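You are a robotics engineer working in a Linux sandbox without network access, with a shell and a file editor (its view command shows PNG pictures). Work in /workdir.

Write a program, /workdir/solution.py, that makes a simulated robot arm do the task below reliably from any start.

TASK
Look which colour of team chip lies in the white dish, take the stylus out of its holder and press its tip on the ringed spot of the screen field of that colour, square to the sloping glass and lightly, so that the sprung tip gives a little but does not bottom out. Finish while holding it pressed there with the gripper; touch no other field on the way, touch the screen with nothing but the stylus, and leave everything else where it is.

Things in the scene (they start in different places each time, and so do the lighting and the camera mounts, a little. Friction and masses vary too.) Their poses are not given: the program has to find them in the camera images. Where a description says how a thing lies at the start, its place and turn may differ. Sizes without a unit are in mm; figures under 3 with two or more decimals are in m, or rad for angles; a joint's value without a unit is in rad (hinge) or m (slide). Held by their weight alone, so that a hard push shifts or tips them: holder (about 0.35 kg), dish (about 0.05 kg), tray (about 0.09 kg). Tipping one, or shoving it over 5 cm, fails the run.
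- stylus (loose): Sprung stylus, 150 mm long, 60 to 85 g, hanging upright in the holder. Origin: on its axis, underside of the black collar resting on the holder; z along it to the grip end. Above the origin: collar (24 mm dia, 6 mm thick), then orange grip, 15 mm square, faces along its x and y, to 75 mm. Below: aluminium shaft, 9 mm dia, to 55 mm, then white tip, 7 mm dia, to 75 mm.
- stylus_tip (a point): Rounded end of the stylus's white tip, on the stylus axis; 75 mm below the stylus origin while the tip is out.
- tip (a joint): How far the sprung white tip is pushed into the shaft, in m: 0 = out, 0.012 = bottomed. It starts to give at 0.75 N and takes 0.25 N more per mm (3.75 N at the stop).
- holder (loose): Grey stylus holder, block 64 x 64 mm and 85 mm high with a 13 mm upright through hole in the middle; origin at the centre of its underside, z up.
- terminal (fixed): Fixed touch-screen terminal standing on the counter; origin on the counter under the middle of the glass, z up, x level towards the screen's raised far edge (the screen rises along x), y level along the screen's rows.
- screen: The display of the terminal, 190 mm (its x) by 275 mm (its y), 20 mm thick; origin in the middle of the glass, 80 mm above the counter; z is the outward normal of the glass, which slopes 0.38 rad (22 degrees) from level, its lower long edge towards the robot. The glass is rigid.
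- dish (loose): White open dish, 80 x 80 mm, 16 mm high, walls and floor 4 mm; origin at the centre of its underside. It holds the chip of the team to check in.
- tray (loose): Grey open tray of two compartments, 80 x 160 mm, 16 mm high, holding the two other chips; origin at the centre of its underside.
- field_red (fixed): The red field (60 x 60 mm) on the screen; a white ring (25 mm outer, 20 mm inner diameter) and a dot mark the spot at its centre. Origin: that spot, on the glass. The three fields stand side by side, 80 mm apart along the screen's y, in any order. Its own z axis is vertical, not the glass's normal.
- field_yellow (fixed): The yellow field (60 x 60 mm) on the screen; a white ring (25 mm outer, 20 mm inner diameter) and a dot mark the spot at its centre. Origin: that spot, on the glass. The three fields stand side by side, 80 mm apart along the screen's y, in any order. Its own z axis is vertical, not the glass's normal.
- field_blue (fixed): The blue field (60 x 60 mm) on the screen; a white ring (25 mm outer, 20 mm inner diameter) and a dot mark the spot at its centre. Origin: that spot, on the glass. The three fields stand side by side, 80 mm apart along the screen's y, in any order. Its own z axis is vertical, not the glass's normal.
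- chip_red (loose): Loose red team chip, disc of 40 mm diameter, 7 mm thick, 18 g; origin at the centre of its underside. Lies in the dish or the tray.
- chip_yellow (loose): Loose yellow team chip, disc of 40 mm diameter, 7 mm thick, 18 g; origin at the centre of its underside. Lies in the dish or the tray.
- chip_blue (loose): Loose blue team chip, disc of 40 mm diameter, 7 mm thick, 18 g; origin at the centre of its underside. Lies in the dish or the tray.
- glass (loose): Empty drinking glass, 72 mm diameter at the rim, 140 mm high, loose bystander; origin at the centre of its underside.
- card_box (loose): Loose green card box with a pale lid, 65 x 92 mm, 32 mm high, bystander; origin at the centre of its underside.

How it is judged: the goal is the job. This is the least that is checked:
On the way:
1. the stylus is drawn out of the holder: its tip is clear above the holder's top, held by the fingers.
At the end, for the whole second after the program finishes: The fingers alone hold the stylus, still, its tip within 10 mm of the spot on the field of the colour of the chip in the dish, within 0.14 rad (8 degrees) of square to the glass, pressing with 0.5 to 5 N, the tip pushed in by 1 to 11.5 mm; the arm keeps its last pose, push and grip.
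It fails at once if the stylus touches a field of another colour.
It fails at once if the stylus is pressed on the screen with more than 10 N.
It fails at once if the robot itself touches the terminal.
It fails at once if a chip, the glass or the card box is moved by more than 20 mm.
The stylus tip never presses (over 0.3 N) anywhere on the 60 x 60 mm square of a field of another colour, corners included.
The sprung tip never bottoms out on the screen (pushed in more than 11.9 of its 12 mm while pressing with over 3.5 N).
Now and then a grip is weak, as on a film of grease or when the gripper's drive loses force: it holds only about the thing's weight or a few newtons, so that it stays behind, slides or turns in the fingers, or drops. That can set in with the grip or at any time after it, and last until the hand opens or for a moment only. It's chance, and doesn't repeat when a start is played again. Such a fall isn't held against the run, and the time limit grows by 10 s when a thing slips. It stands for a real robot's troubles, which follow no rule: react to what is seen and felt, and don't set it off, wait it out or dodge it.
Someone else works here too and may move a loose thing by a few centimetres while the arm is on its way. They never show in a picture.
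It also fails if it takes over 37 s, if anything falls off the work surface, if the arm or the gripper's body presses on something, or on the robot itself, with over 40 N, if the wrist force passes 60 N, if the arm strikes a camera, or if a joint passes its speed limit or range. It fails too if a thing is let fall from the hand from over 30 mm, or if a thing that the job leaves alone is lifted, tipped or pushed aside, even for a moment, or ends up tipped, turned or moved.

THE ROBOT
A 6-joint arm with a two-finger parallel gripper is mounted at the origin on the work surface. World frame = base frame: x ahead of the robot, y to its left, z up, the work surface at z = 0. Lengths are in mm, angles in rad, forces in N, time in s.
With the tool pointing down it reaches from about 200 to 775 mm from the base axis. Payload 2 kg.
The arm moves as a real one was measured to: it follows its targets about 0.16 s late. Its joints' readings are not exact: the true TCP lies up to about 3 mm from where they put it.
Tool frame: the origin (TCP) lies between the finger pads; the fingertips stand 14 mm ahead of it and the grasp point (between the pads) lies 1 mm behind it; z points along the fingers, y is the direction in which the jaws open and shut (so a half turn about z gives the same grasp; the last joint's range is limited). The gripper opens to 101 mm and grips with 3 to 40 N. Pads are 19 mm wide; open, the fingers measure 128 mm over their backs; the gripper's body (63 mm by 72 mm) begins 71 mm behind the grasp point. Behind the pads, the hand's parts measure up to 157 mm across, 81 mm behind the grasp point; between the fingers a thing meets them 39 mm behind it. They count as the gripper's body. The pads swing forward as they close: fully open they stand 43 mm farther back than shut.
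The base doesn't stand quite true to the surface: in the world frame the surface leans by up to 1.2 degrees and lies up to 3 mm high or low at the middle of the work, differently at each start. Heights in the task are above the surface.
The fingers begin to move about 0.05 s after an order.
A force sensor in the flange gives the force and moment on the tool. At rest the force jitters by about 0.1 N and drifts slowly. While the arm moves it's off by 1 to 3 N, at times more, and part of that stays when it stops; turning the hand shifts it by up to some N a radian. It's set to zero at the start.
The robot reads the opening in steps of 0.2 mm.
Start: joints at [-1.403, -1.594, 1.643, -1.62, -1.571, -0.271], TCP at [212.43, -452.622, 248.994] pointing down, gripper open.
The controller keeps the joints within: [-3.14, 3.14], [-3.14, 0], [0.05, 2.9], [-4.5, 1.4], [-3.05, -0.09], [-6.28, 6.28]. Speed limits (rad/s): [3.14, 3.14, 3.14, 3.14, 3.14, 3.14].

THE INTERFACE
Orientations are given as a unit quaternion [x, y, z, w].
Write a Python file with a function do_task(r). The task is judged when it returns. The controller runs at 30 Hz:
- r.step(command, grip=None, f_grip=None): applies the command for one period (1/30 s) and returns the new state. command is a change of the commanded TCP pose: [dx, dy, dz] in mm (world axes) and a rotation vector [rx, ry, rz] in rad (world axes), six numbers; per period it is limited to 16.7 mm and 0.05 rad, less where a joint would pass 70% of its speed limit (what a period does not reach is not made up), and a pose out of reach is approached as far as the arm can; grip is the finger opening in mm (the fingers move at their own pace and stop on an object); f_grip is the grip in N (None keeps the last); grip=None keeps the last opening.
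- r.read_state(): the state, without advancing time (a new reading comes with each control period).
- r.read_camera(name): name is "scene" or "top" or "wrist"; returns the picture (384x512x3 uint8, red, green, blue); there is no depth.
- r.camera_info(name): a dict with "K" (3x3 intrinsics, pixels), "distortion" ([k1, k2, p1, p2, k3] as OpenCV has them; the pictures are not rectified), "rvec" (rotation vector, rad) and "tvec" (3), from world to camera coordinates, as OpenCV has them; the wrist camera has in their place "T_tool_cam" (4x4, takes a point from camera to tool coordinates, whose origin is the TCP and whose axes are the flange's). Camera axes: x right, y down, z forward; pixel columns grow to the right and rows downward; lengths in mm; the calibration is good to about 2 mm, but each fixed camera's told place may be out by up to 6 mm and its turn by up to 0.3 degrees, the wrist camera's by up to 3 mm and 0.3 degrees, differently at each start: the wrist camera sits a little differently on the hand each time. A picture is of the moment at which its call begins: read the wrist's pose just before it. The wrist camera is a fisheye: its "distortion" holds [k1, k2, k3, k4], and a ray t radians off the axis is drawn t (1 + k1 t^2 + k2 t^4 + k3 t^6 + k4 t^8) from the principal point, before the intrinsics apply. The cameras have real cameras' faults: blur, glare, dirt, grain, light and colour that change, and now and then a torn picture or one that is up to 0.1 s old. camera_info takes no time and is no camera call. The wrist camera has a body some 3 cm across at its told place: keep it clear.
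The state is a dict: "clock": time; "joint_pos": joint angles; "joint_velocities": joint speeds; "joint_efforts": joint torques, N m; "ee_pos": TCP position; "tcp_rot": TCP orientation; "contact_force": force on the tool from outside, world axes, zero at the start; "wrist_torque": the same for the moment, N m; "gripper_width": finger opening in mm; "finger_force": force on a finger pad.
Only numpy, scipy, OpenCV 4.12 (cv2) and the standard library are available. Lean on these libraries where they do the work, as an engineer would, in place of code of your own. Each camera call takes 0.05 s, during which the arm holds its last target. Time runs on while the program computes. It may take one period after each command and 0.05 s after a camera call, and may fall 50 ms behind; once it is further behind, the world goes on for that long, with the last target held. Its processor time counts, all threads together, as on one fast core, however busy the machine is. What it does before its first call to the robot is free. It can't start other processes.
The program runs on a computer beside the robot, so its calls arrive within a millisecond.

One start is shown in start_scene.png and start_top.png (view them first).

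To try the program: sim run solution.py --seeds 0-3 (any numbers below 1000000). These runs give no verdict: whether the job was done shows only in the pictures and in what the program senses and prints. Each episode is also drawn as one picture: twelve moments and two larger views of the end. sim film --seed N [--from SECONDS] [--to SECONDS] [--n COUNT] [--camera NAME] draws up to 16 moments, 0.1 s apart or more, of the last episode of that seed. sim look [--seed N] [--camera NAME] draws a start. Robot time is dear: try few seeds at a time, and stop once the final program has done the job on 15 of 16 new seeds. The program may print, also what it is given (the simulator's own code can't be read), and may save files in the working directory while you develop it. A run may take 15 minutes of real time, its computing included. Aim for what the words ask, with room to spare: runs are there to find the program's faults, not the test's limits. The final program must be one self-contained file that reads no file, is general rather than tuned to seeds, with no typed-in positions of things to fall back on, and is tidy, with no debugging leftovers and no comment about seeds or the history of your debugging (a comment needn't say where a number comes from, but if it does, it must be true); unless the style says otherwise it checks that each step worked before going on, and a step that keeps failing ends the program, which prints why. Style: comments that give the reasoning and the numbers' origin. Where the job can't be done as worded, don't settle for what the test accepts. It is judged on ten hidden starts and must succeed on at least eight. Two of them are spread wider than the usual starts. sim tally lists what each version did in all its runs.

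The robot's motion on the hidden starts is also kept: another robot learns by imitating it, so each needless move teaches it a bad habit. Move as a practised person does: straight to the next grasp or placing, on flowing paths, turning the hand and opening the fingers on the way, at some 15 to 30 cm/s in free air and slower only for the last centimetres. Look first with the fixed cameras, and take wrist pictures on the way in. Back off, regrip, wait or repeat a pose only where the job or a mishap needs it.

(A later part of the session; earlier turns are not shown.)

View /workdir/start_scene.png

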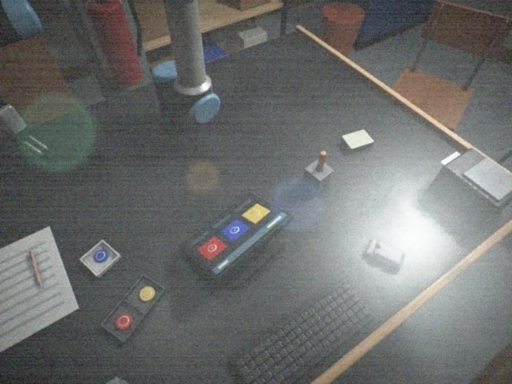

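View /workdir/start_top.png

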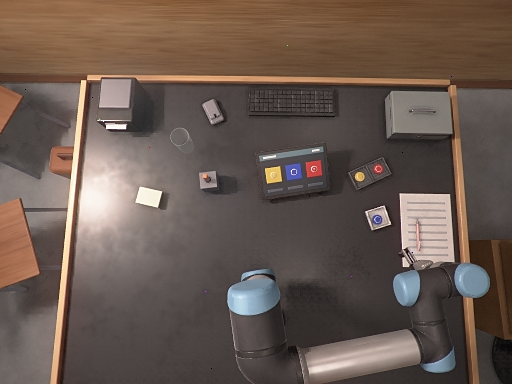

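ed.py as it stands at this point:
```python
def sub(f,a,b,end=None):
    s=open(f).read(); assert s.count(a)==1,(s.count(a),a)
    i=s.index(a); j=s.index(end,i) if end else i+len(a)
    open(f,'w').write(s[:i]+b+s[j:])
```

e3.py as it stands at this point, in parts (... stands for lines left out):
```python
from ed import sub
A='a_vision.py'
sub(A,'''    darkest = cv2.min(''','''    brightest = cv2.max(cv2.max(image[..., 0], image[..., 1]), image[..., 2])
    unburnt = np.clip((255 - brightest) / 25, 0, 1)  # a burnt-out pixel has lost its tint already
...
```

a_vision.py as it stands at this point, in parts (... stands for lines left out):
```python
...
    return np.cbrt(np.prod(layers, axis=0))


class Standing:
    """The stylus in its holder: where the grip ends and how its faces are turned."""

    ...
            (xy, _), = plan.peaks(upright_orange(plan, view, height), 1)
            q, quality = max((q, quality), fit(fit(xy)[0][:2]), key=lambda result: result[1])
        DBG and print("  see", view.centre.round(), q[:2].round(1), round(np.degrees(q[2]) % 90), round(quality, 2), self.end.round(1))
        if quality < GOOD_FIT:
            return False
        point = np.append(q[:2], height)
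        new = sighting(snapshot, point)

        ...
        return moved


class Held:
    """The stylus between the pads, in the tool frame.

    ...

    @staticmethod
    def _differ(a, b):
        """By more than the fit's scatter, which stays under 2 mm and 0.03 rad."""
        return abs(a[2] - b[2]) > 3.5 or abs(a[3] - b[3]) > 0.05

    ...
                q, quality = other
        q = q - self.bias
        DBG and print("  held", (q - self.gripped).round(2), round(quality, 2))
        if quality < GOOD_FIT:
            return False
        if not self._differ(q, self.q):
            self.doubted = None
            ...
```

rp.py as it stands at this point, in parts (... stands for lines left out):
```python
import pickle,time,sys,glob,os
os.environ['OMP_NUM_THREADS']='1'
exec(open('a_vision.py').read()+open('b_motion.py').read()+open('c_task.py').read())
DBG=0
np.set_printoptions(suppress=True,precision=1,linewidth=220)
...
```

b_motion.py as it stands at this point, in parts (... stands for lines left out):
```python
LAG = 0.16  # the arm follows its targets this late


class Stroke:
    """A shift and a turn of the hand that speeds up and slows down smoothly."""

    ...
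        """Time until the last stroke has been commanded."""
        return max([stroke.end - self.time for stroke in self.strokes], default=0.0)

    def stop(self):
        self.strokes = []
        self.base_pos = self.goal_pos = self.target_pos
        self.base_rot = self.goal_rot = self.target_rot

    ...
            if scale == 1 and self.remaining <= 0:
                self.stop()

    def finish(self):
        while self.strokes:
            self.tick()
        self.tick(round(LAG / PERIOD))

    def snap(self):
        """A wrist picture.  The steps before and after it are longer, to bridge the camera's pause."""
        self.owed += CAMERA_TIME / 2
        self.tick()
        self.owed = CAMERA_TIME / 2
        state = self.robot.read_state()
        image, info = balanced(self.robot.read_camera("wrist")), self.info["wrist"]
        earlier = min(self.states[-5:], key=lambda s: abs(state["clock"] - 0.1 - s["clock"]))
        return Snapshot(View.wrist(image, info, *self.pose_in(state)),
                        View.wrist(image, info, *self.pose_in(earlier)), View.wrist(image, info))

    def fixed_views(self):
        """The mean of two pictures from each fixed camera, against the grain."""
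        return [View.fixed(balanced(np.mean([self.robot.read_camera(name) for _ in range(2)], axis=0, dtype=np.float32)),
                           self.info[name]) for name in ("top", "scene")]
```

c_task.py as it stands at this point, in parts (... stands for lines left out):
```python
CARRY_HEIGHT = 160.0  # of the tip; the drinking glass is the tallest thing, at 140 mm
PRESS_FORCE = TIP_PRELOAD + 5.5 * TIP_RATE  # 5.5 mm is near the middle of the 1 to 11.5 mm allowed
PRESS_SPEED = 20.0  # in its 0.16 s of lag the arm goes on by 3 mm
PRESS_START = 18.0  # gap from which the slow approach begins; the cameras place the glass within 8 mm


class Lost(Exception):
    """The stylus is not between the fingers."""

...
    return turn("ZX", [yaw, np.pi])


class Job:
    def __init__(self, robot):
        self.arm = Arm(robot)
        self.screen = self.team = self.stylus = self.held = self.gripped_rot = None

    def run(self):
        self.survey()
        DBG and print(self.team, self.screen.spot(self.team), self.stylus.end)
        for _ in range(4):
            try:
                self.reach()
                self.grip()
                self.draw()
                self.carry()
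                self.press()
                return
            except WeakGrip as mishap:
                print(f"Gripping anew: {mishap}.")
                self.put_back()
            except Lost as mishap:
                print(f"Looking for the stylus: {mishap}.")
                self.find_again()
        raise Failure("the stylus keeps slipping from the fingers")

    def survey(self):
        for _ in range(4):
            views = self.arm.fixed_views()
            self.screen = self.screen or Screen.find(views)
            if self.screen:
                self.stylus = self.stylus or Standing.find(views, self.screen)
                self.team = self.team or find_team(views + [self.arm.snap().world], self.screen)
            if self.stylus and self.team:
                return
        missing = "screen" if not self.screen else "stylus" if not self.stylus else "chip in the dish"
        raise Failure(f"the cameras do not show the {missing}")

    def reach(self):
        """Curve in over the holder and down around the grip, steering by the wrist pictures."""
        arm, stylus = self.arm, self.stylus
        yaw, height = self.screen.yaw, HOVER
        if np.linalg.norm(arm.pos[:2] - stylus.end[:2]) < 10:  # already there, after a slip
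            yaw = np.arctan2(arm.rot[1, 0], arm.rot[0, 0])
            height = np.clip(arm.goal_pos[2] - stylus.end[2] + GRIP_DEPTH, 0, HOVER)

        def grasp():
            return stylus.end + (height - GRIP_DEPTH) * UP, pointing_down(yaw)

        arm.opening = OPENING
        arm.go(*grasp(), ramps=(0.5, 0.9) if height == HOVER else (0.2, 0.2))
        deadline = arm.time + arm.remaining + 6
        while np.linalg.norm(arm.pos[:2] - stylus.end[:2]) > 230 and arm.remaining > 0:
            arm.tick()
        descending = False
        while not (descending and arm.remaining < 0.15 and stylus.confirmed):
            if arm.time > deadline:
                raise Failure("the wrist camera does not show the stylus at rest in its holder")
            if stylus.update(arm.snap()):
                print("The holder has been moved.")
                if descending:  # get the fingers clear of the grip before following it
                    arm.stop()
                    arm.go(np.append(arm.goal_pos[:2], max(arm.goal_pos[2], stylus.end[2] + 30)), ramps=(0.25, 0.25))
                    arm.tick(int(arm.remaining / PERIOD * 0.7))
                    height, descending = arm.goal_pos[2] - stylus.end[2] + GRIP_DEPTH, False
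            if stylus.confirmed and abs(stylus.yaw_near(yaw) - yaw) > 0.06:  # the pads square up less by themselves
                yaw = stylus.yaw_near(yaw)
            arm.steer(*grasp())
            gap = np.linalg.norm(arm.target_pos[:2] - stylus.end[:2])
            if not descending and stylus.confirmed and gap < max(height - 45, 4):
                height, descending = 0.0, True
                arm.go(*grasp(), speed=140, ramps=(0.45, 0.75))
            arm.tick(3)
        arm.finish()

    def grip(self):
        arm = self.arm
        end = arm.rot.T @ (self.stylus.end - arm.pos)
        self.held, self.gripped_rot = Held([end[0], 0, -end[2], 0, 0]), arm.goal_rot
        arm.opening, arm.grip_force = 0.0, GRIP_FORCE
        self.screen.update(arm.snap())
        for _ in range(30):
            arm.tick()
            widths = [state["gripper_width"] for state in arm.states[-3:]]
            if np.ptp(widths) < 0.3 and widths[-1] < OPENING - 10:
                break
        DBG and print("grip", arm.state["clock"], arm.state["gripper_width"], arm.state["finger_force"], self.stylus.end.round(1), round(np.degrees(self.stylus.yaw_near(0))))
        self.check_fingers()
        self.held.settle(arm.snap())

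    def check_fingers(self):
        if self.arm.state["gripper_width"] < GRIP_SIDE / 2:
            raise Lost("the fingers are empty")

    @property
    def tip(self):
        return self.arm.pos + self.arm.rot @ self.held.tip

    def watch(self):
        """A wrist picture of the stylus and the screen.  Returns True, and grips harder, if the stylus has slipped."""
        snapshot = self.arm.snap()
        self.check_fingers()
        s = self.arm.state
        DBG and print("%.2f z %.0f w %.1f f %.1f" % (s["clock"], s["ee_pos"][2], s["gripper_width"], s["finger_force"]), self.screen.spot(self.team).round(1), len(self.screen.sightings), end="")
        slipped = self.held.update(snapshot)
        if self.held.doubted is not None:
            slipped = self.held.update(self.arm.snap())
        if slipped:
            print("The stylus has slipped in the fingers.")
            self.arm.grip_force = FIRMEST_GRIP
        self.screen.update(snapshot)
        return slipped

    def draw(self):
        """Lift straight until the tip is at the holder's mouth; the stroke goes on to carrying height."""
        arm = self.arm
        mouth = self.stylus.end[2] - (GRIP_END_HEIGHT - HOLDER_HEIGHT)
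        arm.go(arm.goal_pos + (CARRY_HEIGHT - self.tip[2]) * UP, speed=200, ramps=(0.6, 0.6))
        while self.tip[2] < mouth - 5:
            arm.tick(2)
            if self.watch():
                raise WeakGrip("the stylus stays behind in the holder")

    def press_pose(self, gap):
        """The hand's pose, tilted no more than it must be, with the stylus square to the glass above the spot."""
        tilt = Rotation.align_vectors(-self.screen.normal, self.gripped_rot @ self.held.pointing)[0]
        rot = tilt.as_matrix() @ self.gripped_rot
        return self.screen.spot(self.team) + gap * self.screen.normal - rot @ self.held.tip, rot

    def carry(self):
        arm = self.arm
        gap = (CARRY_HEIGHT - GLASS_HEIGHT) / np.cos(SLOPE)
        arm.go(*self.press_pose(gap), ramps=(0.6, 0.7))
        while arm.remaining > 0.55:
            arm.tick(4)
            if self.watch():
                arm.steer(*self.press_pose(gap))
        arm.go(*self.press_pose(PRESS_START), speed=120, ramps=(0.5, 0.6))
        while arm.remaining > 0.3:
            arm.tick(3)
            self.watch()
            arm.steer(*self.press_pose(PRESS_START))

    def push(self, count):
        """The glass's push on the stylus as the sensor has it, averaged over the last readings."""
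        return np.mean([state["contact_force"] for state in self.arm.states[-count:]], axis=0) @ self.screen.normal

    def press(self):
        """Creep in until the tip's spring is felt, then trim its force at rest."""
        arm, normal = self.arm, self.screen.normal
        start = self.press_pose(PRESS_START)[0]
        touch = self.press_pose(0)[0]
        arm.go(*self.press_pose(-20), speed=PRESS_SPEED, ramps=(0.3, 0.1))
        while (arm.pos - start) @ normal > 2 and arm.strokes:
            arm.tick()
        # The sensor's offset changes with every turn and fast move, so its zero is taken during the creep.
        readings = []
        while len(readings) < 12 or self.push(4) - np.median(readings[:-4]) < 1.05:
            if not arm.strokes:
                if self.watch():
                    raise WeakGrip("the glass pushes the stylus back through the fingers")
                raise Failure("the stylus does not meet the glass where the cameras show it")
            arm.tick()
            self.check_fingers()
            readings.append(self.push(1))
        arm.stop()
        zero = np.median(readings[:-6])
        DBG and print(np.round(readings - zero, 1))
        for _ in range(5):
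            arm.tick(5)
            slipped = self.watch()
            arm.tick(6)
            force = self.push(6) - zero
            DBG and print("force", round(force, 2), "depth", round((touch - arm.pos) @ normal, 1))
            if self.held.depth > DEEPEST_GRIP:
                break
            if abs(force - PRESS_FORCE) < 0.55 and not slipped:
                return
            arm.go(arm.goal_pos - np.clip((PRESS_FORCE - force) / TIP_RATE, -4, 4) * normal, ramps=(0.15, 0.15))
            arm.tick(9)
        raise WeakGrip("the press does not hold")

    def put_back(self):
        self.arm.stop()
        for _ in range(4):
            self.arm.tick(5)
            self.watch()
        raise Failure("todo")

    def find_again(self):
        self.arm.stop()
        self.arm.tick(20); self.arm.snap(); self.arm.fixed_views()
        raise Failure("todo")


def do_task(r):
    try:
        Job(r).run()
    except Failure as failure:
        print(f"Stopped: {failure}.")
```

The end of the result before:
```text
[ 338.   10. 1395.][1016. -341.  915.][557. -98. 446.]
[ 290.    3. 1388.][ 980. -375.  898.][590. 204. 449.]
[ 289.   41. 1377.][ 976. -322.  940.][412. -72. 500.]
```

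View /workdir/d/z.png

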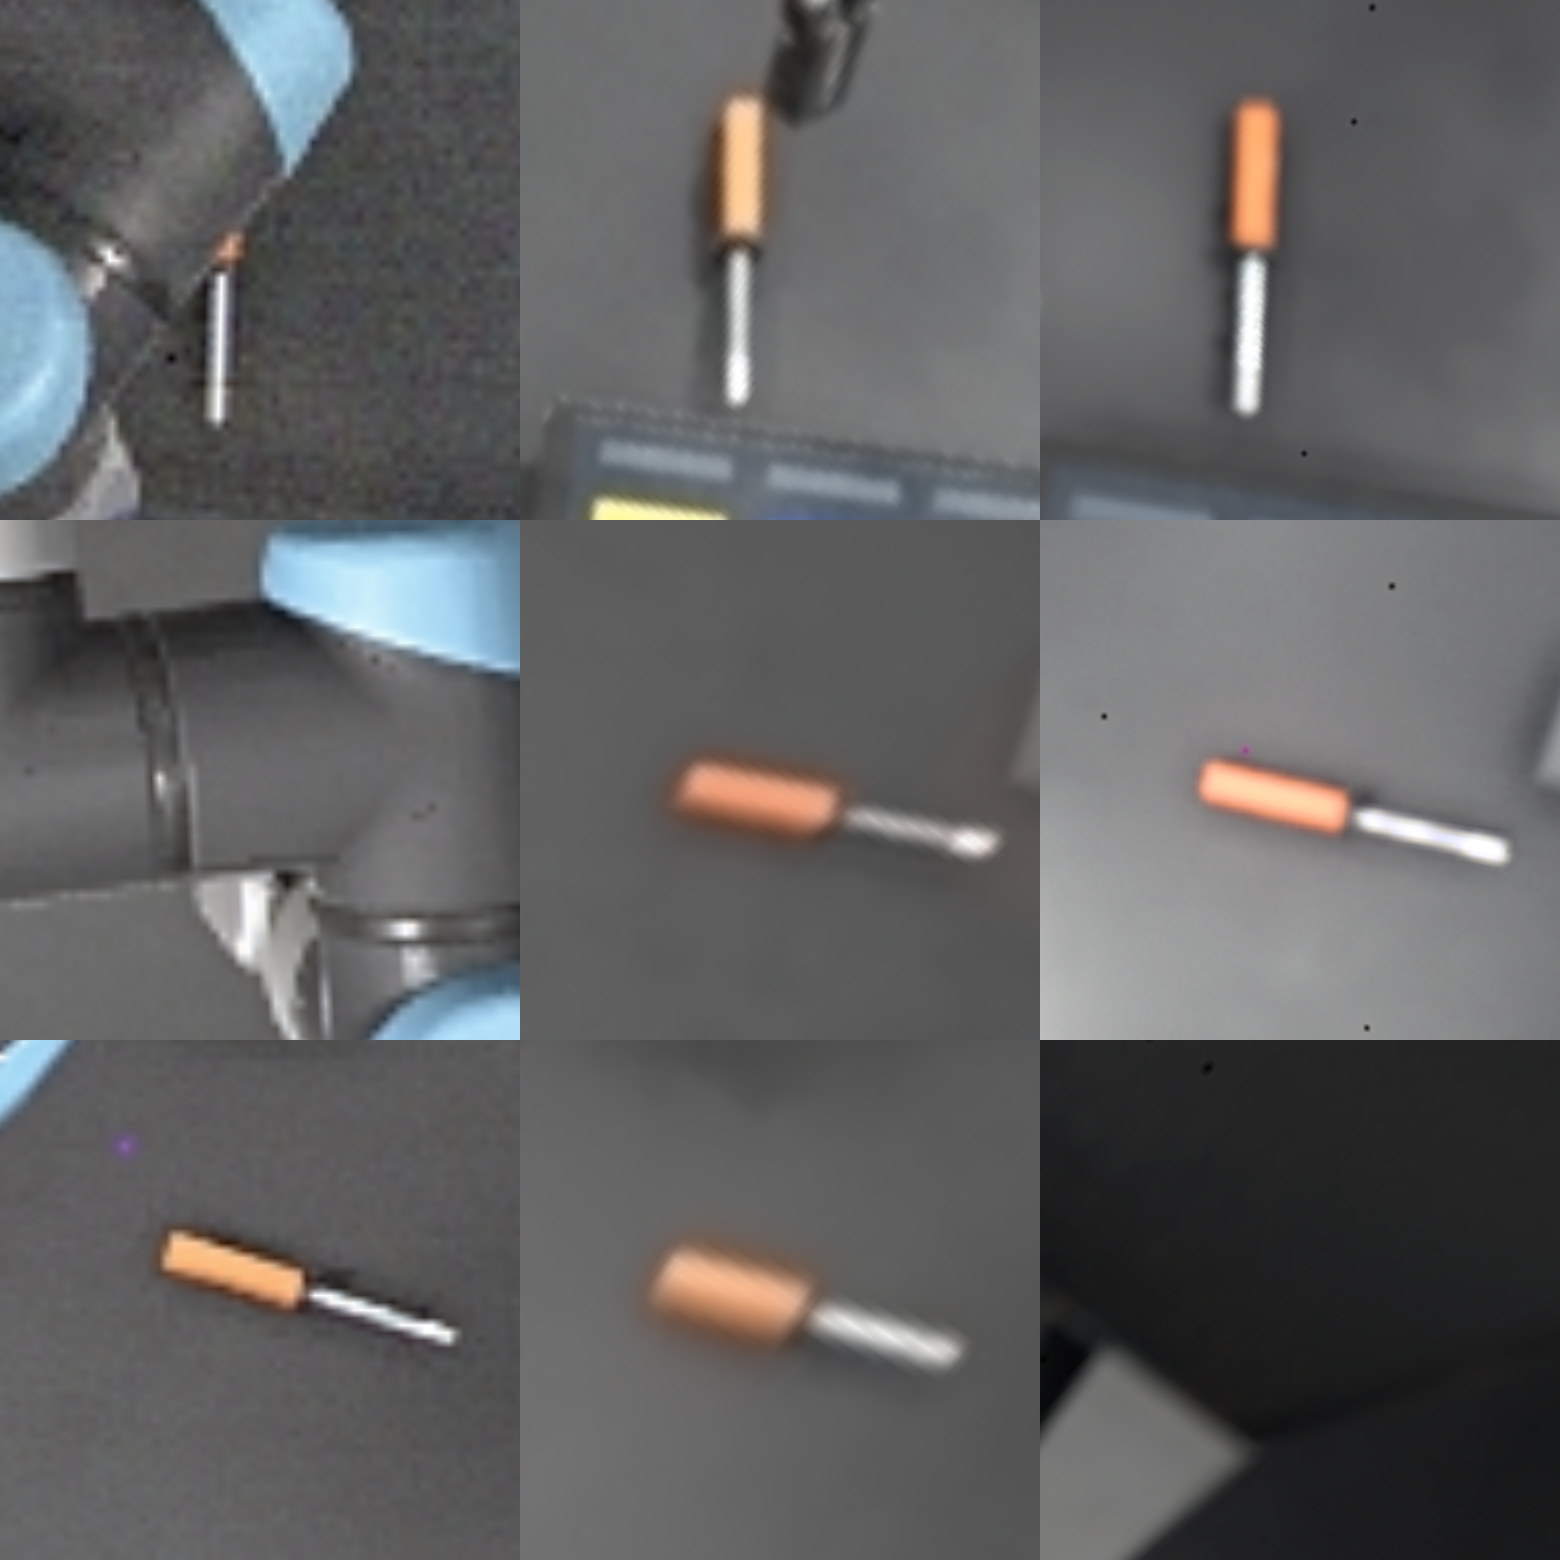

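```bash
cd /workdir; cat > e4.py <<'E'
from ed import sub
A='a_vision.py'
sub(A,'class Standing:','''class Resting:
    """The stylus where it rests, followed through wrist pictures.  `end` is the free end of its grip."""

    def __init__(self, end):
        self.end, self.level = end, end[2]
        self.sightings, self.doubted = [], None
        self.turns = 0j  # its turn about the vertical, as a weighted sum of phasors

    def _look(self, view):
        """The grip's end, the phasor of its turn and the quality of the fit."""
        raise NotImplementedError

    @property
    def confirmed(self):
        return len(self.sightings) >= 2 and self.doubted is None

    def update(self, snapshot):
        """Take in a wrist picture.  Returns True when the stylus turns out to have been moved."""
        point, phasor, quality = self._look(snapshot.world)
        DBG and print("  see", snapshot.world.centre.round(), point.round(1), round(quality, 2), self.end.round(1))
        if quality < GOOD_FIT:
            return False
        new = sighting(snapshot, point)

        def agrees(place, other):
            return np.linalg.norm(point - place) < 7 + new.drift + other.drift

        moved = bool(self.sightings) and not agrees(self.end, self.sightings[-1])
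        if moved:  # one odd picture may be torn; two that agree mean that it really is elsewhere
            if self.doubted is None or not agrees(self.doubted.point, self.doubted):
                self.doubted = new
                return False
            self.sightings, self.turns = [self.doubted], 0j
        self.doubted = None
        self.sightings.append(new)
        self.turns += phasor / np.linalg.norm(point - snapshot.world.centre) ** 4  # close views tell most
        # Rays from the side and from above also fix the height, which the counter's lean leaves in doubt.
        self.end = least_squares(lambda p: np.append(misses(self.sightings, p), (p[2] - self.level) / 4),
                                 point, loss="cauchy", max_nfev=8).x
        return moved


class Standing(Resting):
    """The stylus in its holder."""

    @classmethod
    def find(cls, views, screen):
        score = np.prod([spread(upright_orange(COUNTER, view, GRIP_END_HEIGHT)) + 2 for view in views], axis=0)
        (xy, strength), (_, runner_up) = COUNTER.peaks(score ** (1 / len(views)) * within_reach(screen), 2)
        DBG and print("stylus strength", round(strength), round(runner_up))
        return cls(np.append(xy, GRIP_END_HEIGHT)) if strength > max(10, 1.2 * runner_up) else None

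    def yaw_near(self, yaw):
        """The nearest yaw of the hand that puts the pads flat on the grip's faces."""
        return yaw + wrap(np.angle(self.turns) / 4 - yaw, np.pi / 2) if self.turns else yaw

    def _look(self, view):
        def fit(xy):
            q, quality = fit_grip(view, lambda q: (np.append(q[:2], self.end[2]), turn("z", q[2])),
                                  [[*xy, yaw] for yaw in np.arange(6) * np.pi / 12], (10, 10, 1))
            return q[:2], quality

        xy, quality = fit(self.end[:2])
        if quality < 0.85 or np.linalg.norm(xy - self.end[:2]) > 3:  # someone may have moved the holder
            plan = Plan(self.end[:2] - 100, self.end[:2] + 100)
            (peak, _), = plan.peaks(upright_orange(plan, view, self.end[2]), 1)
            xy, quality = max((xy, quality), fit(fit(peak)[0]), key=lambda result: result[1])
        end = np.append(xy, self.end[2])
        return end, end_face_turn(view, end), quality


class Lying(Resting):
    """The stylus on the counter after a fall.  It rests on its grip's end and its collar."""

    RISE = (12 - GRIP_SIDE / 2) / GRIP_LENGTH  # towards the tip, from the collar's 12 mm radius

    def __init__(self, end, heading):
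        super().__init__(end)
        self.first_heading = heading

    @classmethod
    def find(cls, views, screen, counter_height):
        """An orange bar with a bright shaft at one end.  The arm may hide it from some of the cameras."""
        height = counter_height + GRIP_SIDE / 2
        oranges = [paint(COUNTER.picture(view, height + 2), "orange") for view in views]
        offsets = CELL * np.stack(np.mgrid[-24:25, -24:25], -1)
        best = []
        for heading in np.arange(12) * np.pi / 12:
            along, across = np.moveaxis(np.abs(offsets @ turn("z", heading)[:2, :2]), -1, 0)
            core, sides, ends = (part / part.sum() for part in (
                (along < 32) & (across < 7), (along < 32) & (across > 15) & (across < 26),
                (along > 46) & (along < 72) & (across < 7)))
            score = sum(np.sqrt(spread(cv2.filter2D(orange, -1, core - 2 * sides - 2 * ends).clip(0)))
                        for orange in oranges)
            best += [(strength, xy, heading) for xy, strength in COUNTER.peaks(score * within_reach(screen), 2)]

        def shaft(middle, heading):
            along, across = turn("z", heading).T[:2]
            corner = np.append(middle, height + 7) + 50 * along - 24 * across
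            total = 0
            for view in views:
                profile = np.median(view.rectify(corner, along, across, (50, 49)).min(-1), axis=0)
                total += np.sqrt(max(profile[14:35].max() - max(np.median(profile[:12]), np.median(profile[37:])), 0))
            return total

        candidates = [(strength, shaft(xy, heading + flip), xy, heading + flip)
                      for strength, xy, heading in sorted(best, key=lambda b: -b[0])[:8] for flip in (0, np.pi)]
        strength, brightness, xy, heading = max(candidates, key=lambda c: c[0] + 0.3 * c[1])
        DBG and print("lying", [(round(a), round(b), *map(int, c), round(d, 2)) for a, b, c, d in candidates])
        if strength < 5:
            return None
        return cls(np.append(xy, height) - GRIP_LENGTH / 2 * turn("z", heading)[:, 0], heading)

    @property
    def heading(self):
        return np.angle(self.turns) if self.turns else self.first_heading

    def _look(self, view):
        def pose(q):
            return np.append(q[:2], self.end[2]), turn("ZY", [q[2], -np.pi / 2 - self.RISE])

        shifts = [(0, 0)] if self.sightings else itertools.product((-10, 0, 10), repeat=2)
        q, _ = fit_grip(view, pose, [[*(self.end[:2] + shift), self.heading] for shift in shifts], (10, 10, 0.3))
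        q, quality = fit_grip(view, pose, [q], (10, 10, 0.3))
        return pose(q)[0], np.exp(1j * q[2]), quality


''','class Held:')
sub(A,'class Resting:','''def within_reach(screen):
    """The cells of the counter at which the hand could take the stylus."""
    distance = np.linalg.norm(COUNTER.xy, axis=-1)
    return (distance > 200) & (distance < 800) & ~screen.covers(COUNTER.xy)


class Resting:''')
sub(A,'''        if quality < GOOD_FIT:
            return False
        if not self._differ''','''        if quality < GOOD_FIT or not -15 < q[2] < 50:  # unclear, or falling past the pads
            return False
        if not self._differ''')
sub(A,"scatter, which stays under 2 mm and 0.03 rad.","usual scatter of up to 2 mm and 0.03 rad.")
B='b_motion.py'
sub(B,'''    def finish(self):''','''    def finish(self):
        """Let the strokes run out, and check that the hand has arrived."""
        for _ in range(3):
            while self.strokes:
                self.tick()
            for waited in range(15):
                self.tick()
                off = Rotation.from_matrix(self.rot @ self.goal_rot.T).magnitude()
                if waited * PERIOD > LAG - PERIOD and np.linalg.norm(self.pos - self.goal_pos) < 2 and off < 0.02:
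                    return
            # The controller has dropped some of the way, near a joint's limit of speed: make it up.
            goal = self.goal_pos, self.goal_rot
            self.target_pos, self.target_rot = self.pos, self.rot
            self.stop()
            self.go(*goal, speed=100)
        raise Failure("the arm cannot reach its goal")

''','    def snap(')
sub(B,'class Stroke:','''def reachable(pos, rot):
    """Whether the wrist, some 320 mm behind the TCP, is neither too near the base nor too far from the shoulder."""
    wrist = pos - 320 * rot[:, 2]
    return np.linalg.norm(wrist[:2]) > 200 and np.linalg.norm(wrist - 160 * UP) < 870


class Stroke:''')
sub(B,'''    def stop(self):
''','''    def stop(self):
        """Drop what is left of the strokes."""
''')
C='c_task.py'
sub(C,'PRESS_START =','''PRESS_START = 16.0  # the creep covers this gap and as much again, far more than the cameras' error
PRESS_END = -22.0


''','class Lost')
sub(C,'PRESS_START = 16.0  # the creep covers this gap and as much again, far more than the cameras\' error','PRESS_START = 16.0  # gaps between which the tip creeps; it meets the glass up to 8 mm later than the cameras say')
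sub(C,'class Job:','''class Job:
    def __init__(self, robot):
        self.arm = Arm(robot)
        self.screen = self.team = None
        self.standing = self.lying = self.held = None  # the stylus: in the holder, fallen, in the fingers
        self.carry_rot = None

    def run(self):
        self.survey()
        DBG and print(self.team, self.screen.spot(self.team), self.standing.end)
        recover = None
        for _ in range(5):
            try:
                if recover:
                    recover()
                if self.lying:
                    self.pick_up()
                else:
                    self.reach()
                    self.draw()
                self.carry()
                self.press()
                return
            except WeakGrip as mishap:
                print(f"Gripping anew: {mishap}.")
                recover = self.put_back
            except Lost as mishap:
                print(f"Looking for the stylus: {mishap}.")
                recover = self.find_again
        raise Failure("the stylus keeps slipping from the fingers")

    def survey(self):
        for _ in range(5):
            views = self.arm.fixed_views()
            self.screen = self.screen or Screen.find(views)
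            if self.screen:
                self.standing = self.standing or Standing.find(views, self.screen)
                self.team = self.team or find_team(views + [self.arm.snap().world], self.screen)
            if self.standing and self.team:
                return
        missing = "screen" if not self.screen else "stylus" if not self.standing else "chip in the dish"
        raise Failure(f"the cameras do not show the {missing}")

    # ---- taking the stylus

    def reach(self):
        """Curve in over the holder and down around the grip, steering by the wrist pictures."""
        arm, stylus = self.arm, self.standing

        def grasp():
            return stylus.end + (height - GRIP_DEPTH) * UP, pointing_down(yaw)

        def present_height():
            return max(arm.goal_pos[2] - stylus.end[2] + GRIP_DEPTH, 0)

        arm.opening = OPENING
        if np.linalg.norm(arm.pos[:2] - stylus.end[:2]) < 10:  # already there, after a slip
            yaw, height = np.arctan2(arm.rot[1, 0], arm.rot[0, 0]), present_height()
        else:
            yaw, height = self.screen.yaw, HOVER
            arm.go(*grasp(), ramps=(0.5, 0.9))
        deadline = arm.time + arm.remaining + 6
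        while np.linalg.norm(arm.pos[:2] - stylus.end[:2]) > 230 and arm.strokes:
            arm.tick()
        descending = False
        while not (descending and arm.remaining < 0.15 and stylus.confirmed):
            if arm.time > deadline:
                raise Failure("the wrist camera does not show the stylus at rest in its holder")
            if stylus.update(arm.snap()):
                print("The holder has been moved.")
                if descending:  # get the fingertips clear of the grip before following it
                    arm.stop()
                    arm.go(arm.goal_pos + max(stylus.end[2] + 30 - arm.goal_pos[2], 0) * UP, ramps=(0.25, 0.25))
                    while arm.pos[2] < stylus.end[2] + 20 and arm.strokes:
                        arm.tick()
                    height, descending = present_height(), False
            if stylus.confirmed and abs(stylus.yaw_near(yaw) - yaw) > 0.06:  # less than that the pads square up
                yaw = stylus.yaw_near(yaw)
            arm.steer(*grasp())
            gap = np.linalg.norm(arm.target_pos[:2] - stylus.end[:2])
            if not descending and stylus.confirmed and gap < max(height - 45, 4):
                pace = np.clip(np.sqrt(height / HOVER), 0.3, 1)
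                height, descending = 0.0, True
                arm.go(*grasp(), speed=140, ramps=(0.45 * pace, 0.75 * pace))
            arm.tick(3)
        arm.finish()

    def grip(self, held):
        arm = self.arm
        self.held = held
        arm.opening, arm.grip_force = 0.0, GRIP_FORCE
        self.screen.update(arm.snap())
        for _ in range(30):
            arm.tick()
            widths = [state["gripper_width"] for state in arm.states[-3:]]
            if np.ptp(widths) < 0.3 and widths[-1] < OPENING - 10:
                break
        DBG and print("grip", arm.state["clock"], arm.state["gripper_width"], arm.state["finger_force"], arm.pos.round(1), arm.state["contact_force"].round(1))
        self.check_fingers()
        if arm.state["gripper_width"] > 1.6 * GRIP_SIDE:  # more than the grip's diagonal
            raise Lost("the fingers have closed on something else")
        held.settle(arm.snap())

    def draw(self):
        """Grip and lift straight until the tip is at the holder's mouth; the stroke goes on to carrying height."""
        arm = self.arm
        end = arm.rot.T @ (self.standing.end - arm.pos)
        self.grip(Held([end[0], 0, -end[2], 0, 0]))
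        self.carry_rot = arm.goal_rot
        arm.go(arm.goal_pos + (CARRY_HEIGHT - self.tip[2]) * UP, speed=200, ramps=(0.6, 0.6))
        # The carry may be ordered 5 mm early: by the time the arm follows, the tip is 20 mm higher.
        while self.tip[2] < self.mouth[2] - 5:
            arm.tick(2)
            if self.watch() and self.tip[2] < self.mouth[2]:
                raise WeakGrip("the stylus stays behind in the holder")
            if not arm.strokes:
                raise WeakGrip("the stylus has not come out of the holder")

    @property
    def mouth(self):
        return self.standing.end - (GRIP_END_HEIGHT - HOLDER_HEIGHT) * UP

    @property
    def tip(self):
        return self.arm.pos + self.arm.rot @ self.held.tip

    def check_fingers(self):
        if self.arm.state["gripper_width"] < GRIP_SIDE / 2:
            raise Lost("the fingers are empty")

    def watch(self):
        """A wrist picture of the stylus and the screen.  If the stylus has slipped, grips harder and returns True."""
        snapshot = self.arm.snap()
        self.check_fingers()
        s = self.arm.state
        DBG and print("%.2f z %.0f w %.1f f %.1f" % (s["clock"], s["ee_pos"][2], s["gripper_width"], s["finger_force"]), self.screen.spot(self.team).round(1), len(self.screen.sightings), end="")
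        slipped = self.held.update(snapshot)
        if self.held.doubted is not None:
            self.arm.grip_force = FIRMEST_GRIP
            slipped = self.held.update(self.arm.snap())
        if slipped:
            print("The stylus has slipped in the fingers.")
        self.screen.update(snapshot)
        return slipped

    # ---- pressing

    def aim(self, point, direction, rot):
        """The hand's pose, tilted from `rot` no more than it must be, that puts the tip there, pointing that way."""
        rot = Rotation.align_vectors(direction, rot @ self.held.pointing)[0].as_matrix() @ rot
        return point - rot @ self.held.tip, rot

    def press_pose(self, gap):
        if abs(self.held.q[3] - self.held.gripped[3]) > 0.4:  # all of the slope: it hangs loose
            raise WeakGrip("the stylus swings in the fingers")
        return self.aim(self.screen.spot(self.team) + gap * self.screen.normal, -self.screen.normal, self.carry_rot)

    def carry(self):
        """Over everything to a point on the spot's normal, and on down that normal."""
        arm = self.arm
        gap = (CARRY_HEIGHT - GLASS_HEIGHT) / np.cos(SLOPE)
        arm.go(*self.press_pose(gap), ramps=(0.6, 0.7))
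        while arm.remaining > 0.55:
            arm.tick(4)
            if self.watch():
                arm.steer(*self.press_pose(gap))
        if self.lying:  # so wide a turn of the hand must have ended before the glass comes near
            arm.finish()
        arm.go(*self.press_pose(PRESS_START), speed=120, ramps=(0.5, 0.6))
        while arm.remaining > 0.3:
            arm.tick(3)
            self.watch()
            arm.steer(*self.press_pose(PRESS_START))

    def force(self, direction, count):
        """The sensor's force along a direction, averaged over its last readings."""
        return np.mean([state["contact_force"] for state in self.arm.states[-count:]], axis=0) @ direction

    def creep(self):
        """Go in slowly until the tip's spring is felt.  Returns the sensor's zero along the normal."""
        arm, normal = self.arm, self.screen.normal
        start = arm.goal_pos
        arm.go(*self.press_pose(PRESS_END), speed=PRESS_SPEED, ramps=(0.3, 0.1))
        while (arm.pos - start) @ normal > 2 and arm.strokes:
            arm.tick()
        # The zero shifts with every turn and fast move, so it is taken here, in the free part of the creep.
        # Single readings scatter by 0.4 N; four in a row that average 1.05 N are the spring.
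        readings = []
        while len(readings) < 12 or self.force(normal, 4) - np.median(readings[:-4]) < 1.05:
            if not arm.strokes:
                if self.watch():
                    raise WeakGrip("the glass pushes the stylus back through the fingers")
                raise Failure("the stylus does not meet the glass where the cameras show it")
            arm.tick()
            self.check_fingers()
            readings.append(self.force(normal, 1))
        arm.stop()
        DBG and print(np.round(readings - np.median(readings[:-6]), 1))
        return np.median(readings[:-6])

    def on_spot(self):
        """Within about half of the 10 mm and 0.14 rad allowed."""
        normal = self.screen.normal
        return (np.linalg.norm(np.cross(self.tip - self.screen.spot(self.team), normal)) < 6
                and np.linalg.norm(np.cross(self.arm.rot @ self.held.pointing, normal)) < 0.08)

    def press(self):
        """Touch, then check force and stylus at rest, and trim the depth if need be."""
        arm, normal = self.arm, self.screen.normal
        zero = self.creep()
        for _ in range(6):
            arm.tick(5)
            slipped = self.watch()
            arm.tick(6)
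            force = self.force(normal, 6) - zero
            DBG and print("force", round(force, 2), "depth", round((self.screen.spot(self.team) - self.tip) @ normal, 1), self.on_spot())
            if self.held.depth > DEEPEST_GRIP:
                raise WeakGrip("the glass pushes the stylus back through the fingers")
            if not self.on_spot():
                arm.go(arm.goal_pos + 20 * normal, ramps=(0.2, 0.2))
                arm.go(*self.press_pose(PRESS_START), ramps=(0.3, 0.3), delay=0.25)
                arm.finish()
                zero = self.creep()
            elif abs(force - PRESS_FORCE) > 0.6:  # the spring's range leaves 1.1 N below and 1.5 N above
                depth = np.clip(0.8 * (PRESS_FORCE - force) / TIP_RATE, -4, 4)
                arm.go(arm.goal_pos - depth * normal, ramps=(0.15, 0.15))
                arm.tick(9)
            elif not slipped:
                return
        raise WeakGrip("the press does not hold")

    # ---- mishaps

    def release(self):
        self.arm.opening = OPENING
        for _ in range(20):
            self.arm.tick()
            if self.arm.state["gripper_width"] > OPENING - 3:
                break

    def follow(self):
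        """Let the strokes run out with an eye on the stylus.  Returns whether it has slipped."""
        slipped = False
        while self.arm.strokes:
            self.arm.tick(4)
            slipped |= self.watch()
        self.arm.finish()
        return slipped

    def put_back(self):
        """Hang the stylus in its holder and let go: a weak grip may last until the hand opens."""
        arm, mouth = self.arm, self.mouth
        arm.stop()
        arm.tick(6)
        self.watch()
        if np.linalg.norm(self.tip[:2] - mouth[:2]) > 15 or self.tip[2] > mouth[2] - 3:
            arm.go(arm.goal_pos + max(CARRY_HEIGHT - self.tip[2], 0) * UP)
            above = self.aim(np.append(mouth[:2], CARRY_HEIGHT), -UP, self.carry_rot)
            if not reachable(*above):
                raise Failure("the stylus cannot be put back as it sits in the fingers")
            arm.go(*above, delay=max(arm.remaining - 0.45, 0))
            while arm.remaining > 0.3:
                arm.tick(4)
                self.watch()
            arm.go(*self.aim(mouth + 10 * UP, -UP, self.carry_rot), speed=150)
            if self.follow():
                arm.go(*self.aim(mouth + 10 * UP, -UP, self.carry_rot), ramps=(0.2, 0.2))
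                self.follow()
            # If it misses the hole, the tip's spring takes up this stroke, and the picture or the sensor tells.
            zero = self.force(UP, 3)
            arm.go(arm.goal_pos - 20 * UP, speed=40, ramps=(0.2, 0.2))
            self.follow()
            if self.force(UP, 3) - zero > 1.6 or self.tip[2] > mouth[2] - 4:
                raise Failure("the stylus does not go back into its holder")
        hanging = self.standing.end[2] - STYLUS_LENGTH
        arm.go(arm.goal_pos - max(self.tip[2] - hanging - 4, 0) * UP, speed=120, ramps=(0.3, 0.4))
        arm.finish()
        self.release()
        self.standing, self.lying = Standing(self.standing.end), None

    def find_again(self):
        """The stylus has stayed in its holder or fallen on the counter."""
        arm = self.arm
        arm.stop()
        self.release()
        self.lying = None
        if np.linalg.norm(arm.pos[:2] - self.mouth[:2]) < 100:
            standing = Standing(self.standing.end)
            for _ in range(3):
                standing.update(arm.snap())
            if standing.confirmed and np.linalg.norm(standing.end - self.standing.end) < 15:
                self.standing = standing
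                return
        counter = np.mean([self.standing.end[2] - GRIP_END_HEIGHT, self.screen.centre[2] - GLASS_HEIGHT])
        for attempt in range(3):
            arm.tick(10)  # it may still be rolling
            self.lying = Lying.find(arm.fixed_views() + [arm.snap().world], self.screen, counter)
            if self.lying:
                return
            if attempt == 0:  # the arm may be in the way of all three cameras
                arm.go(turn("z", -0.45) @ np.append(arm.goal_pos[:2], 300), pointing_down(self.screen.yaw))
                arm.finish()
        raise Failure("the stylus has fallen where the cameras cannot find it")

    def has_room(self, pos, rot):
        """Whether the hand at this pose clears the terminal and the holder."""
        behind, half_width = np.array([0, 40, 80, 160, 240]), np.array([35, 50, 65, 50, 55])
        centres = pos - np.outer(behind, rot[:, 2])
        for centre, radius in zip(centres, half_width):
            low = centre[2] - 0.7 * radius
            local = (centre - self.screen.centre) @ turn("z", self.screen.yaw)
            glass = GLASS_HEIGHT + min(local[0] + radius, 88) * np.tan(SLOPE)
            if self.screen.covers(centre[:2], radius) and low < glass + 10:
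                return False
            if np.linalg.norm(centre[:2] - self.mouth[:2]) < 42 + radius and low < HOLDER_HEIGHT + 10:
                return False
        return reachable(pos, rot)

    def pick_up(self):
        """Take the fallen stylus with the hand leaning back over its grip, so that it can then point at the glass."""
        arm, stylus = self.arm, self.lying

        def grasp(lean, height=0.0):
            # The pads' lowest corner, 14 mm ahead of the TCP and 9.5 mm aside, stays 4 mm above the counter.
            lowest = 14 * np.cos(lean) + 9.5 * np.sin(lean)
            pos = stylus.end + GRIP_DEPTH * turn("z", stylus.heading)[:, 0] + (lowest + 4 - GRIP_SIDE / 2 + height) * UP
            return pos, turn("ZYX", [stylus.heading, -lean, np.pi])

        lean = next((lean for lean in (0.7, 0.55, 0.4, 0.25) if self.has_room(*grasp(lean))), None)
        if lean is None:
            raise Failure("the stylus has fallen where the hand has no room to take it")
        DBG and print("lean", lean, stylus.end, stylus.heading)
        arm.go(*grasp(lean, CARRY_HEIGHT + 20), ramps=(0.5, 0.7))
        while arm.strokes:
            arm.tick(4)
            if arm.remaining < 1.0:
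                stylus.update(arm.snap())
        arm.finish()
        for height in (60, 12):
            stylus.update(arm.snap())
            if not stylus.confirmed:
                raise Lost("the wrist camera does not show it on the counter")
            arm.go(*grasp(lean, height), speed=150, ramps=(0.3, 0.3))
            while arm.remaining > 0.1:
                arm.tick(3)
                stylus.update(arm.snap())
        arm.finish()
        zero = self.force(UP, 3)
        arm.go(*grasp(lean), speed=25, ramps=(0.15, 0.15))
        while arm.strokes:
            arm.tick()
            if self.force(UP, 1) - zero > 4:  # the counter lies higher than it looked
                arm.stop()
                arm.go(arm.pos + 3 * UP, ramps=(0.05, 0.05))
                break
        arm.finish()

        end, pitch = arm.rot.T @ (stylus.end - arm.pos), np.pi / 2 - lean + stylus.RISE
        depth = -end[2] / np.cos(pitch)
        self.grip(Held([end[0] + depth * np.sin(pitch), 0, depth, pitch, 0]))
        # With the camera up the slope the hand ends nearest to upright; failing that, it leans to one side.
        for twist in (0, 0.6, -0.6, 1.1, -1.1):
            self.carry_rot = self.screen.axes @ turn("ZYX", [twist, pitch, np.pi])
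            if reachable(*self.press_pose(0)) and reachable(*self.press_pose(CARRY_HEIGHT - GLASS_HEIGHT)):
                break
        else:
            raise Failure("the screen is out of reach with the stylus held at a slant")
        arm.go(np.append(arm.goal_pos[:2], CARRY_HEIGHT + 110), ramps=(0.6, 0.6))
        while arm.pos[2] < CARRY_HEIGHT and arm.strokes:
            arm.tick(4)
            self.watch()


''','def do_task')
E
python3 e4.py; cat > t7.py <<'E'
from rp import *
import rp
rp.DBG=1
for f in sorted(glob.glob('d/rInj*')):
    L,V,S=load(f); I=L['info']; sc=Screen.find(V)
    V2=[View.fixed(balanced(np.mean([im for n,x,im in L['im'] if n==k][-2:],0)),I[k]) for k in('top','scene')]+[S[-1][1].world]
    t=time.process_time(); l=Lying.find(V2,sc,0); print(l.end,l.heading,time.process_time()-t); l.update(S[-1][1])
    print(Lying.find(V+[S[0][1].world],sc,0))
E
python3 t7.py
```

```text
lying [(16, 20, 537, 249, np.float64(1.31)), (16, 1, 537, 249, np.float64(4.45)), (15, 0, 537, 249, np.float64(1.57)), (15, 4, 537, 249, np.float64(4.71)), (12, 0, 537, 246, np.float64(1.05)), (12, 0, 537, 246, np.float64(4.19)), (10, 2, 540, 264, np.float64(1.83)), (10, 0, 540, 264, np.float64(4.97)), (8, 1, 537, 219, np.float64(1.83)), (8, 0, 537, 219, np.float64(4.97)), (7, 1, 534, 282, np.float64(2.09)), (7, 1, 534, 282, np.float64(5.24)), (7, 7, 579, -360, np.float64(1.05)), (7, 0, 579, -360, np.float64(4.19)), (7, 0, 528, 225, np.float64(0.79)), (7, 0, 528, 225, np.float64(3.93))]
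[528.1 215.7   7.5] 1.3089969389957472 0.34901425899999994
  see [590. 204. 449.] [529.5 213.5   7.5] 0.78 [528.1 215.7   7.5]
lying [(11, 1, 570, -360, np.float64(1.31)), (11, 2, 570, -360, np.float64(4.45)), (11, 4, 573, -363, np.float64(1.05)), (11, 2, 573, -363, np.float64(4.19)), (11, 0, 567, -369, np.float64(1.57)), (11, 1, 567, -369, np.float64(4.71)), (11, 3, 564, -360, np.float64(1.83)), (11, 1, 564, -360, np.float64(4.97)), (11, 1, 573, -369, np.float64(0.52)), (11, 0, 573, -369, np.float64(3.67)), (11, 0, 573, -366, np.float64(0.79)), (11, 0, 573, -366, np.float64(3.93)), (11, 3, 579, -369, np.float64(0.26)), (11, 1, 579, -369, np.float64(3.4)), (10, 2, 561, -363, np.float64(2.09)), (10, 0, 561, -363, np.float64(5.24))]
<rp.Lying object at 0x7ffbe946ec10>
lying [(21, 36, 411, -141, np.float64(0.0)), (21, 0, 411, -141, np.float64(3.14)), (18, 3, 414, -138, np.float64(2.88)), (18, 7, 414, -138, np.float64(6.02)), (18, 0, 414, -141, np.float64(0.26)), (18, 1, 414, -141, np.float64(3.4)), (13, 1, 429, -138, np.float64(0.52)), (13, 2, 429, -138, np.float64(3.67)), (13, 4, 435, -144, np.float64(2.62)), (13, 3, 435, -144, np.float64(5.76)), (11, 15, 387, -138, np.float64(2.62)), (11, 0, 387, -138, np.float64(5.76)), (11, 0, 441, -129, np.float64(0.79)), (11, 3, 441, -129, np.float64(3.93)), (10, 2, 444, -153, np.float64(2.36)), (10, 2, 444, -153, np.float64(5.5))]
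[ 376.5 -141.     7.5] 0.0 0.34886451899999993
  see [557. -98. 446.] [ 374.3 -141.4    7.5] 0.95 [ 376.5 -141.     7.5]
lying [(9, 1, 411, -471, np.float64(0.0)), (9, 0, 411, -471, np.float64(3.14)), (9, 1, 405, -468, np.float64(2.88)), (9, 3, 405, -468, np.float64(6.02)), (9, 1, 420, -474, np.float64(2.62)), (9, 1, 420, -474, np.float64(5.76)), (9, 4, 402, -474, np.float64(0.26)), (9, 0, 402, -474, np.float64(3.4)), (9, 5, 414, -471, np.float64(2.36)), (9, 1, 414, -471, np.float64(5.5)), (9, 3, 420, -480, np.float64(2.09)), (9, 3, 420, -480, np.float64(5.24)), (9, 2, 408, -477, np.float64(0.52)), (9, 1, 408, -477, np.float64(3.67)), (9, 2, 411, -462, np.float64(1.83)), (9, 0, 411, -462, np.float64(4.97))]
<rp.Lying object at 0x7ffbfe8cf360>
lying [(14, 1, 573, -318, np.float64(1.83)), (14, 10, 573, -318, np.float64(4.97)), (14, 3, 582, -324, np.float64(0.0)), (14, 4, 582, -324, np.float64(3.14)), (14, 0, 576, -318, np.float64(1.31)), (14, 9, 576, -318, np.float64(4.45)), (14, 3, 576, -315, np.float64(1.57)), (14, 16, 576, -315, np.float64(4.71)), (14, 0, 567, -318, np.float64(2.36)), (14, 0, 567, -318, np.float64(5.5)), (14, 2, 570, -333, np.float64(1.05)), (14, 7, 570, -333, np.float64(4.19)), (14, 2, 567, -324, np.float64(2.88)), (14, 3, 567, -324, np.float64(6.02)), (14, 1, 576, -327, np.float64(2.09)), (14, 0, 576, -327, np.float64(5.24))]
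[ 576.  -280.5    7.5] 4.71238898038469 0.35812365800000023
  see [526. -95. 397.] [ 610.5 -293.1    7.5] 0.54 [ 576.  -280.5    7.5]
lying [(14, 2, 576, -324, np.float64(0.0)), (14, 4, 576, -324, np.float64(3.14)), (14, 4, 579, -324, np.float64(0.26)), (14, 1, 579, -324, np.float64(3.4)), (14, 0, 588, -327, np.float64(2.88)), (14, 4, 588, -327, np.float64(6.02)), (14, 1, 573, -327, np.float64(0.52)), (14, 2, 573, -327, np.float64(3.67)), (14, 3, 579, -324, np.float64(0.79)), (14, 0, 579, -324, np.float64(3.93)), (14, 3, 582, -318, np.float64(1.05)), (14, 8, 582, -318, np.float64(4.19)), (14, 1, 582, -312, np.float64(1.31)), (14, 5, 582, -312, np.float64(4.45)), (13, 3, 582, -327, np.float64(2.62)), (13, 0, 582, -327, np.float64(5.76))]
<rp.Lying object at 0x7ffbfe7c8170>
lying [(12, 17, 198, 279, np.float64(1.31)), (12, 1, 198, 279, np.float64(4.45)), (10, 0, 198, 279, np.float64(1.57)), (10, 0, 198, 279, np.float64(4.71)), (9, 0, 435, -330, np.float64(2.88)), (9, 0, 435, -330, np.float64(6.02)), (9, 1, 438, -333, np.float64(2.62)), (9, 1, 438, -333, np.float64(5.76)), (9, 2, 426, -330, np.float64(0.0)), (9, 1, 426, -330, np.float64(3.14)), (9, 1, 435, -333, np.float64(2.36)), (9, 1, 435, -333, np.float64(5.5)), (9, 2, 432, -330, np.float64(2.09)), (9, 1, 432, -330, np.float64(5.24)), (9, 11, 195, 279, np.float64(1.05)), (9, 1, 195, 279, np.float64(4.19))]
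[189.1 245.7   7.5] 1.3089969389957472 0.33444597600000003
  see [412. -72. 500.] [179.1 235.7   7.5] 0.0 [189.1 245.7   7.5]
lying [(8, 1, 438, -330, np.float64(2.62)), (8, 2, 438, -330, np.float64(5.76)), (8, 0, 438, -327, np.float64(2.88)), (8, 0, 438, -327, np.float64(6.02)), (8, 1, 438, -333, np.float64(2.36)), (8, 0, 438, -333, np.float64(5.5)), (8, 0, 435, -327, np.float64(0.0)), (8, 1, 435, -327, np.float64(3.14)), (8, 1, 435, -330, np.float64(2.09)), (8, 0, 435, -330, np.float64(5.24)), (8, 0, 519, 333, np.float64(2.36)), (8, 4, 519, 333, np.float64(5.5)), (7, 0, 435, -336, np.float64(1.83)), (7, 3, 435, -336, np.float64(4.97)), (7, 4, 519, 333, np.float64(2.09)), (7, 6, 519, 333, np.float64(5.24))]
<rp.Lying object at 0x7ffbfe70b460>
```

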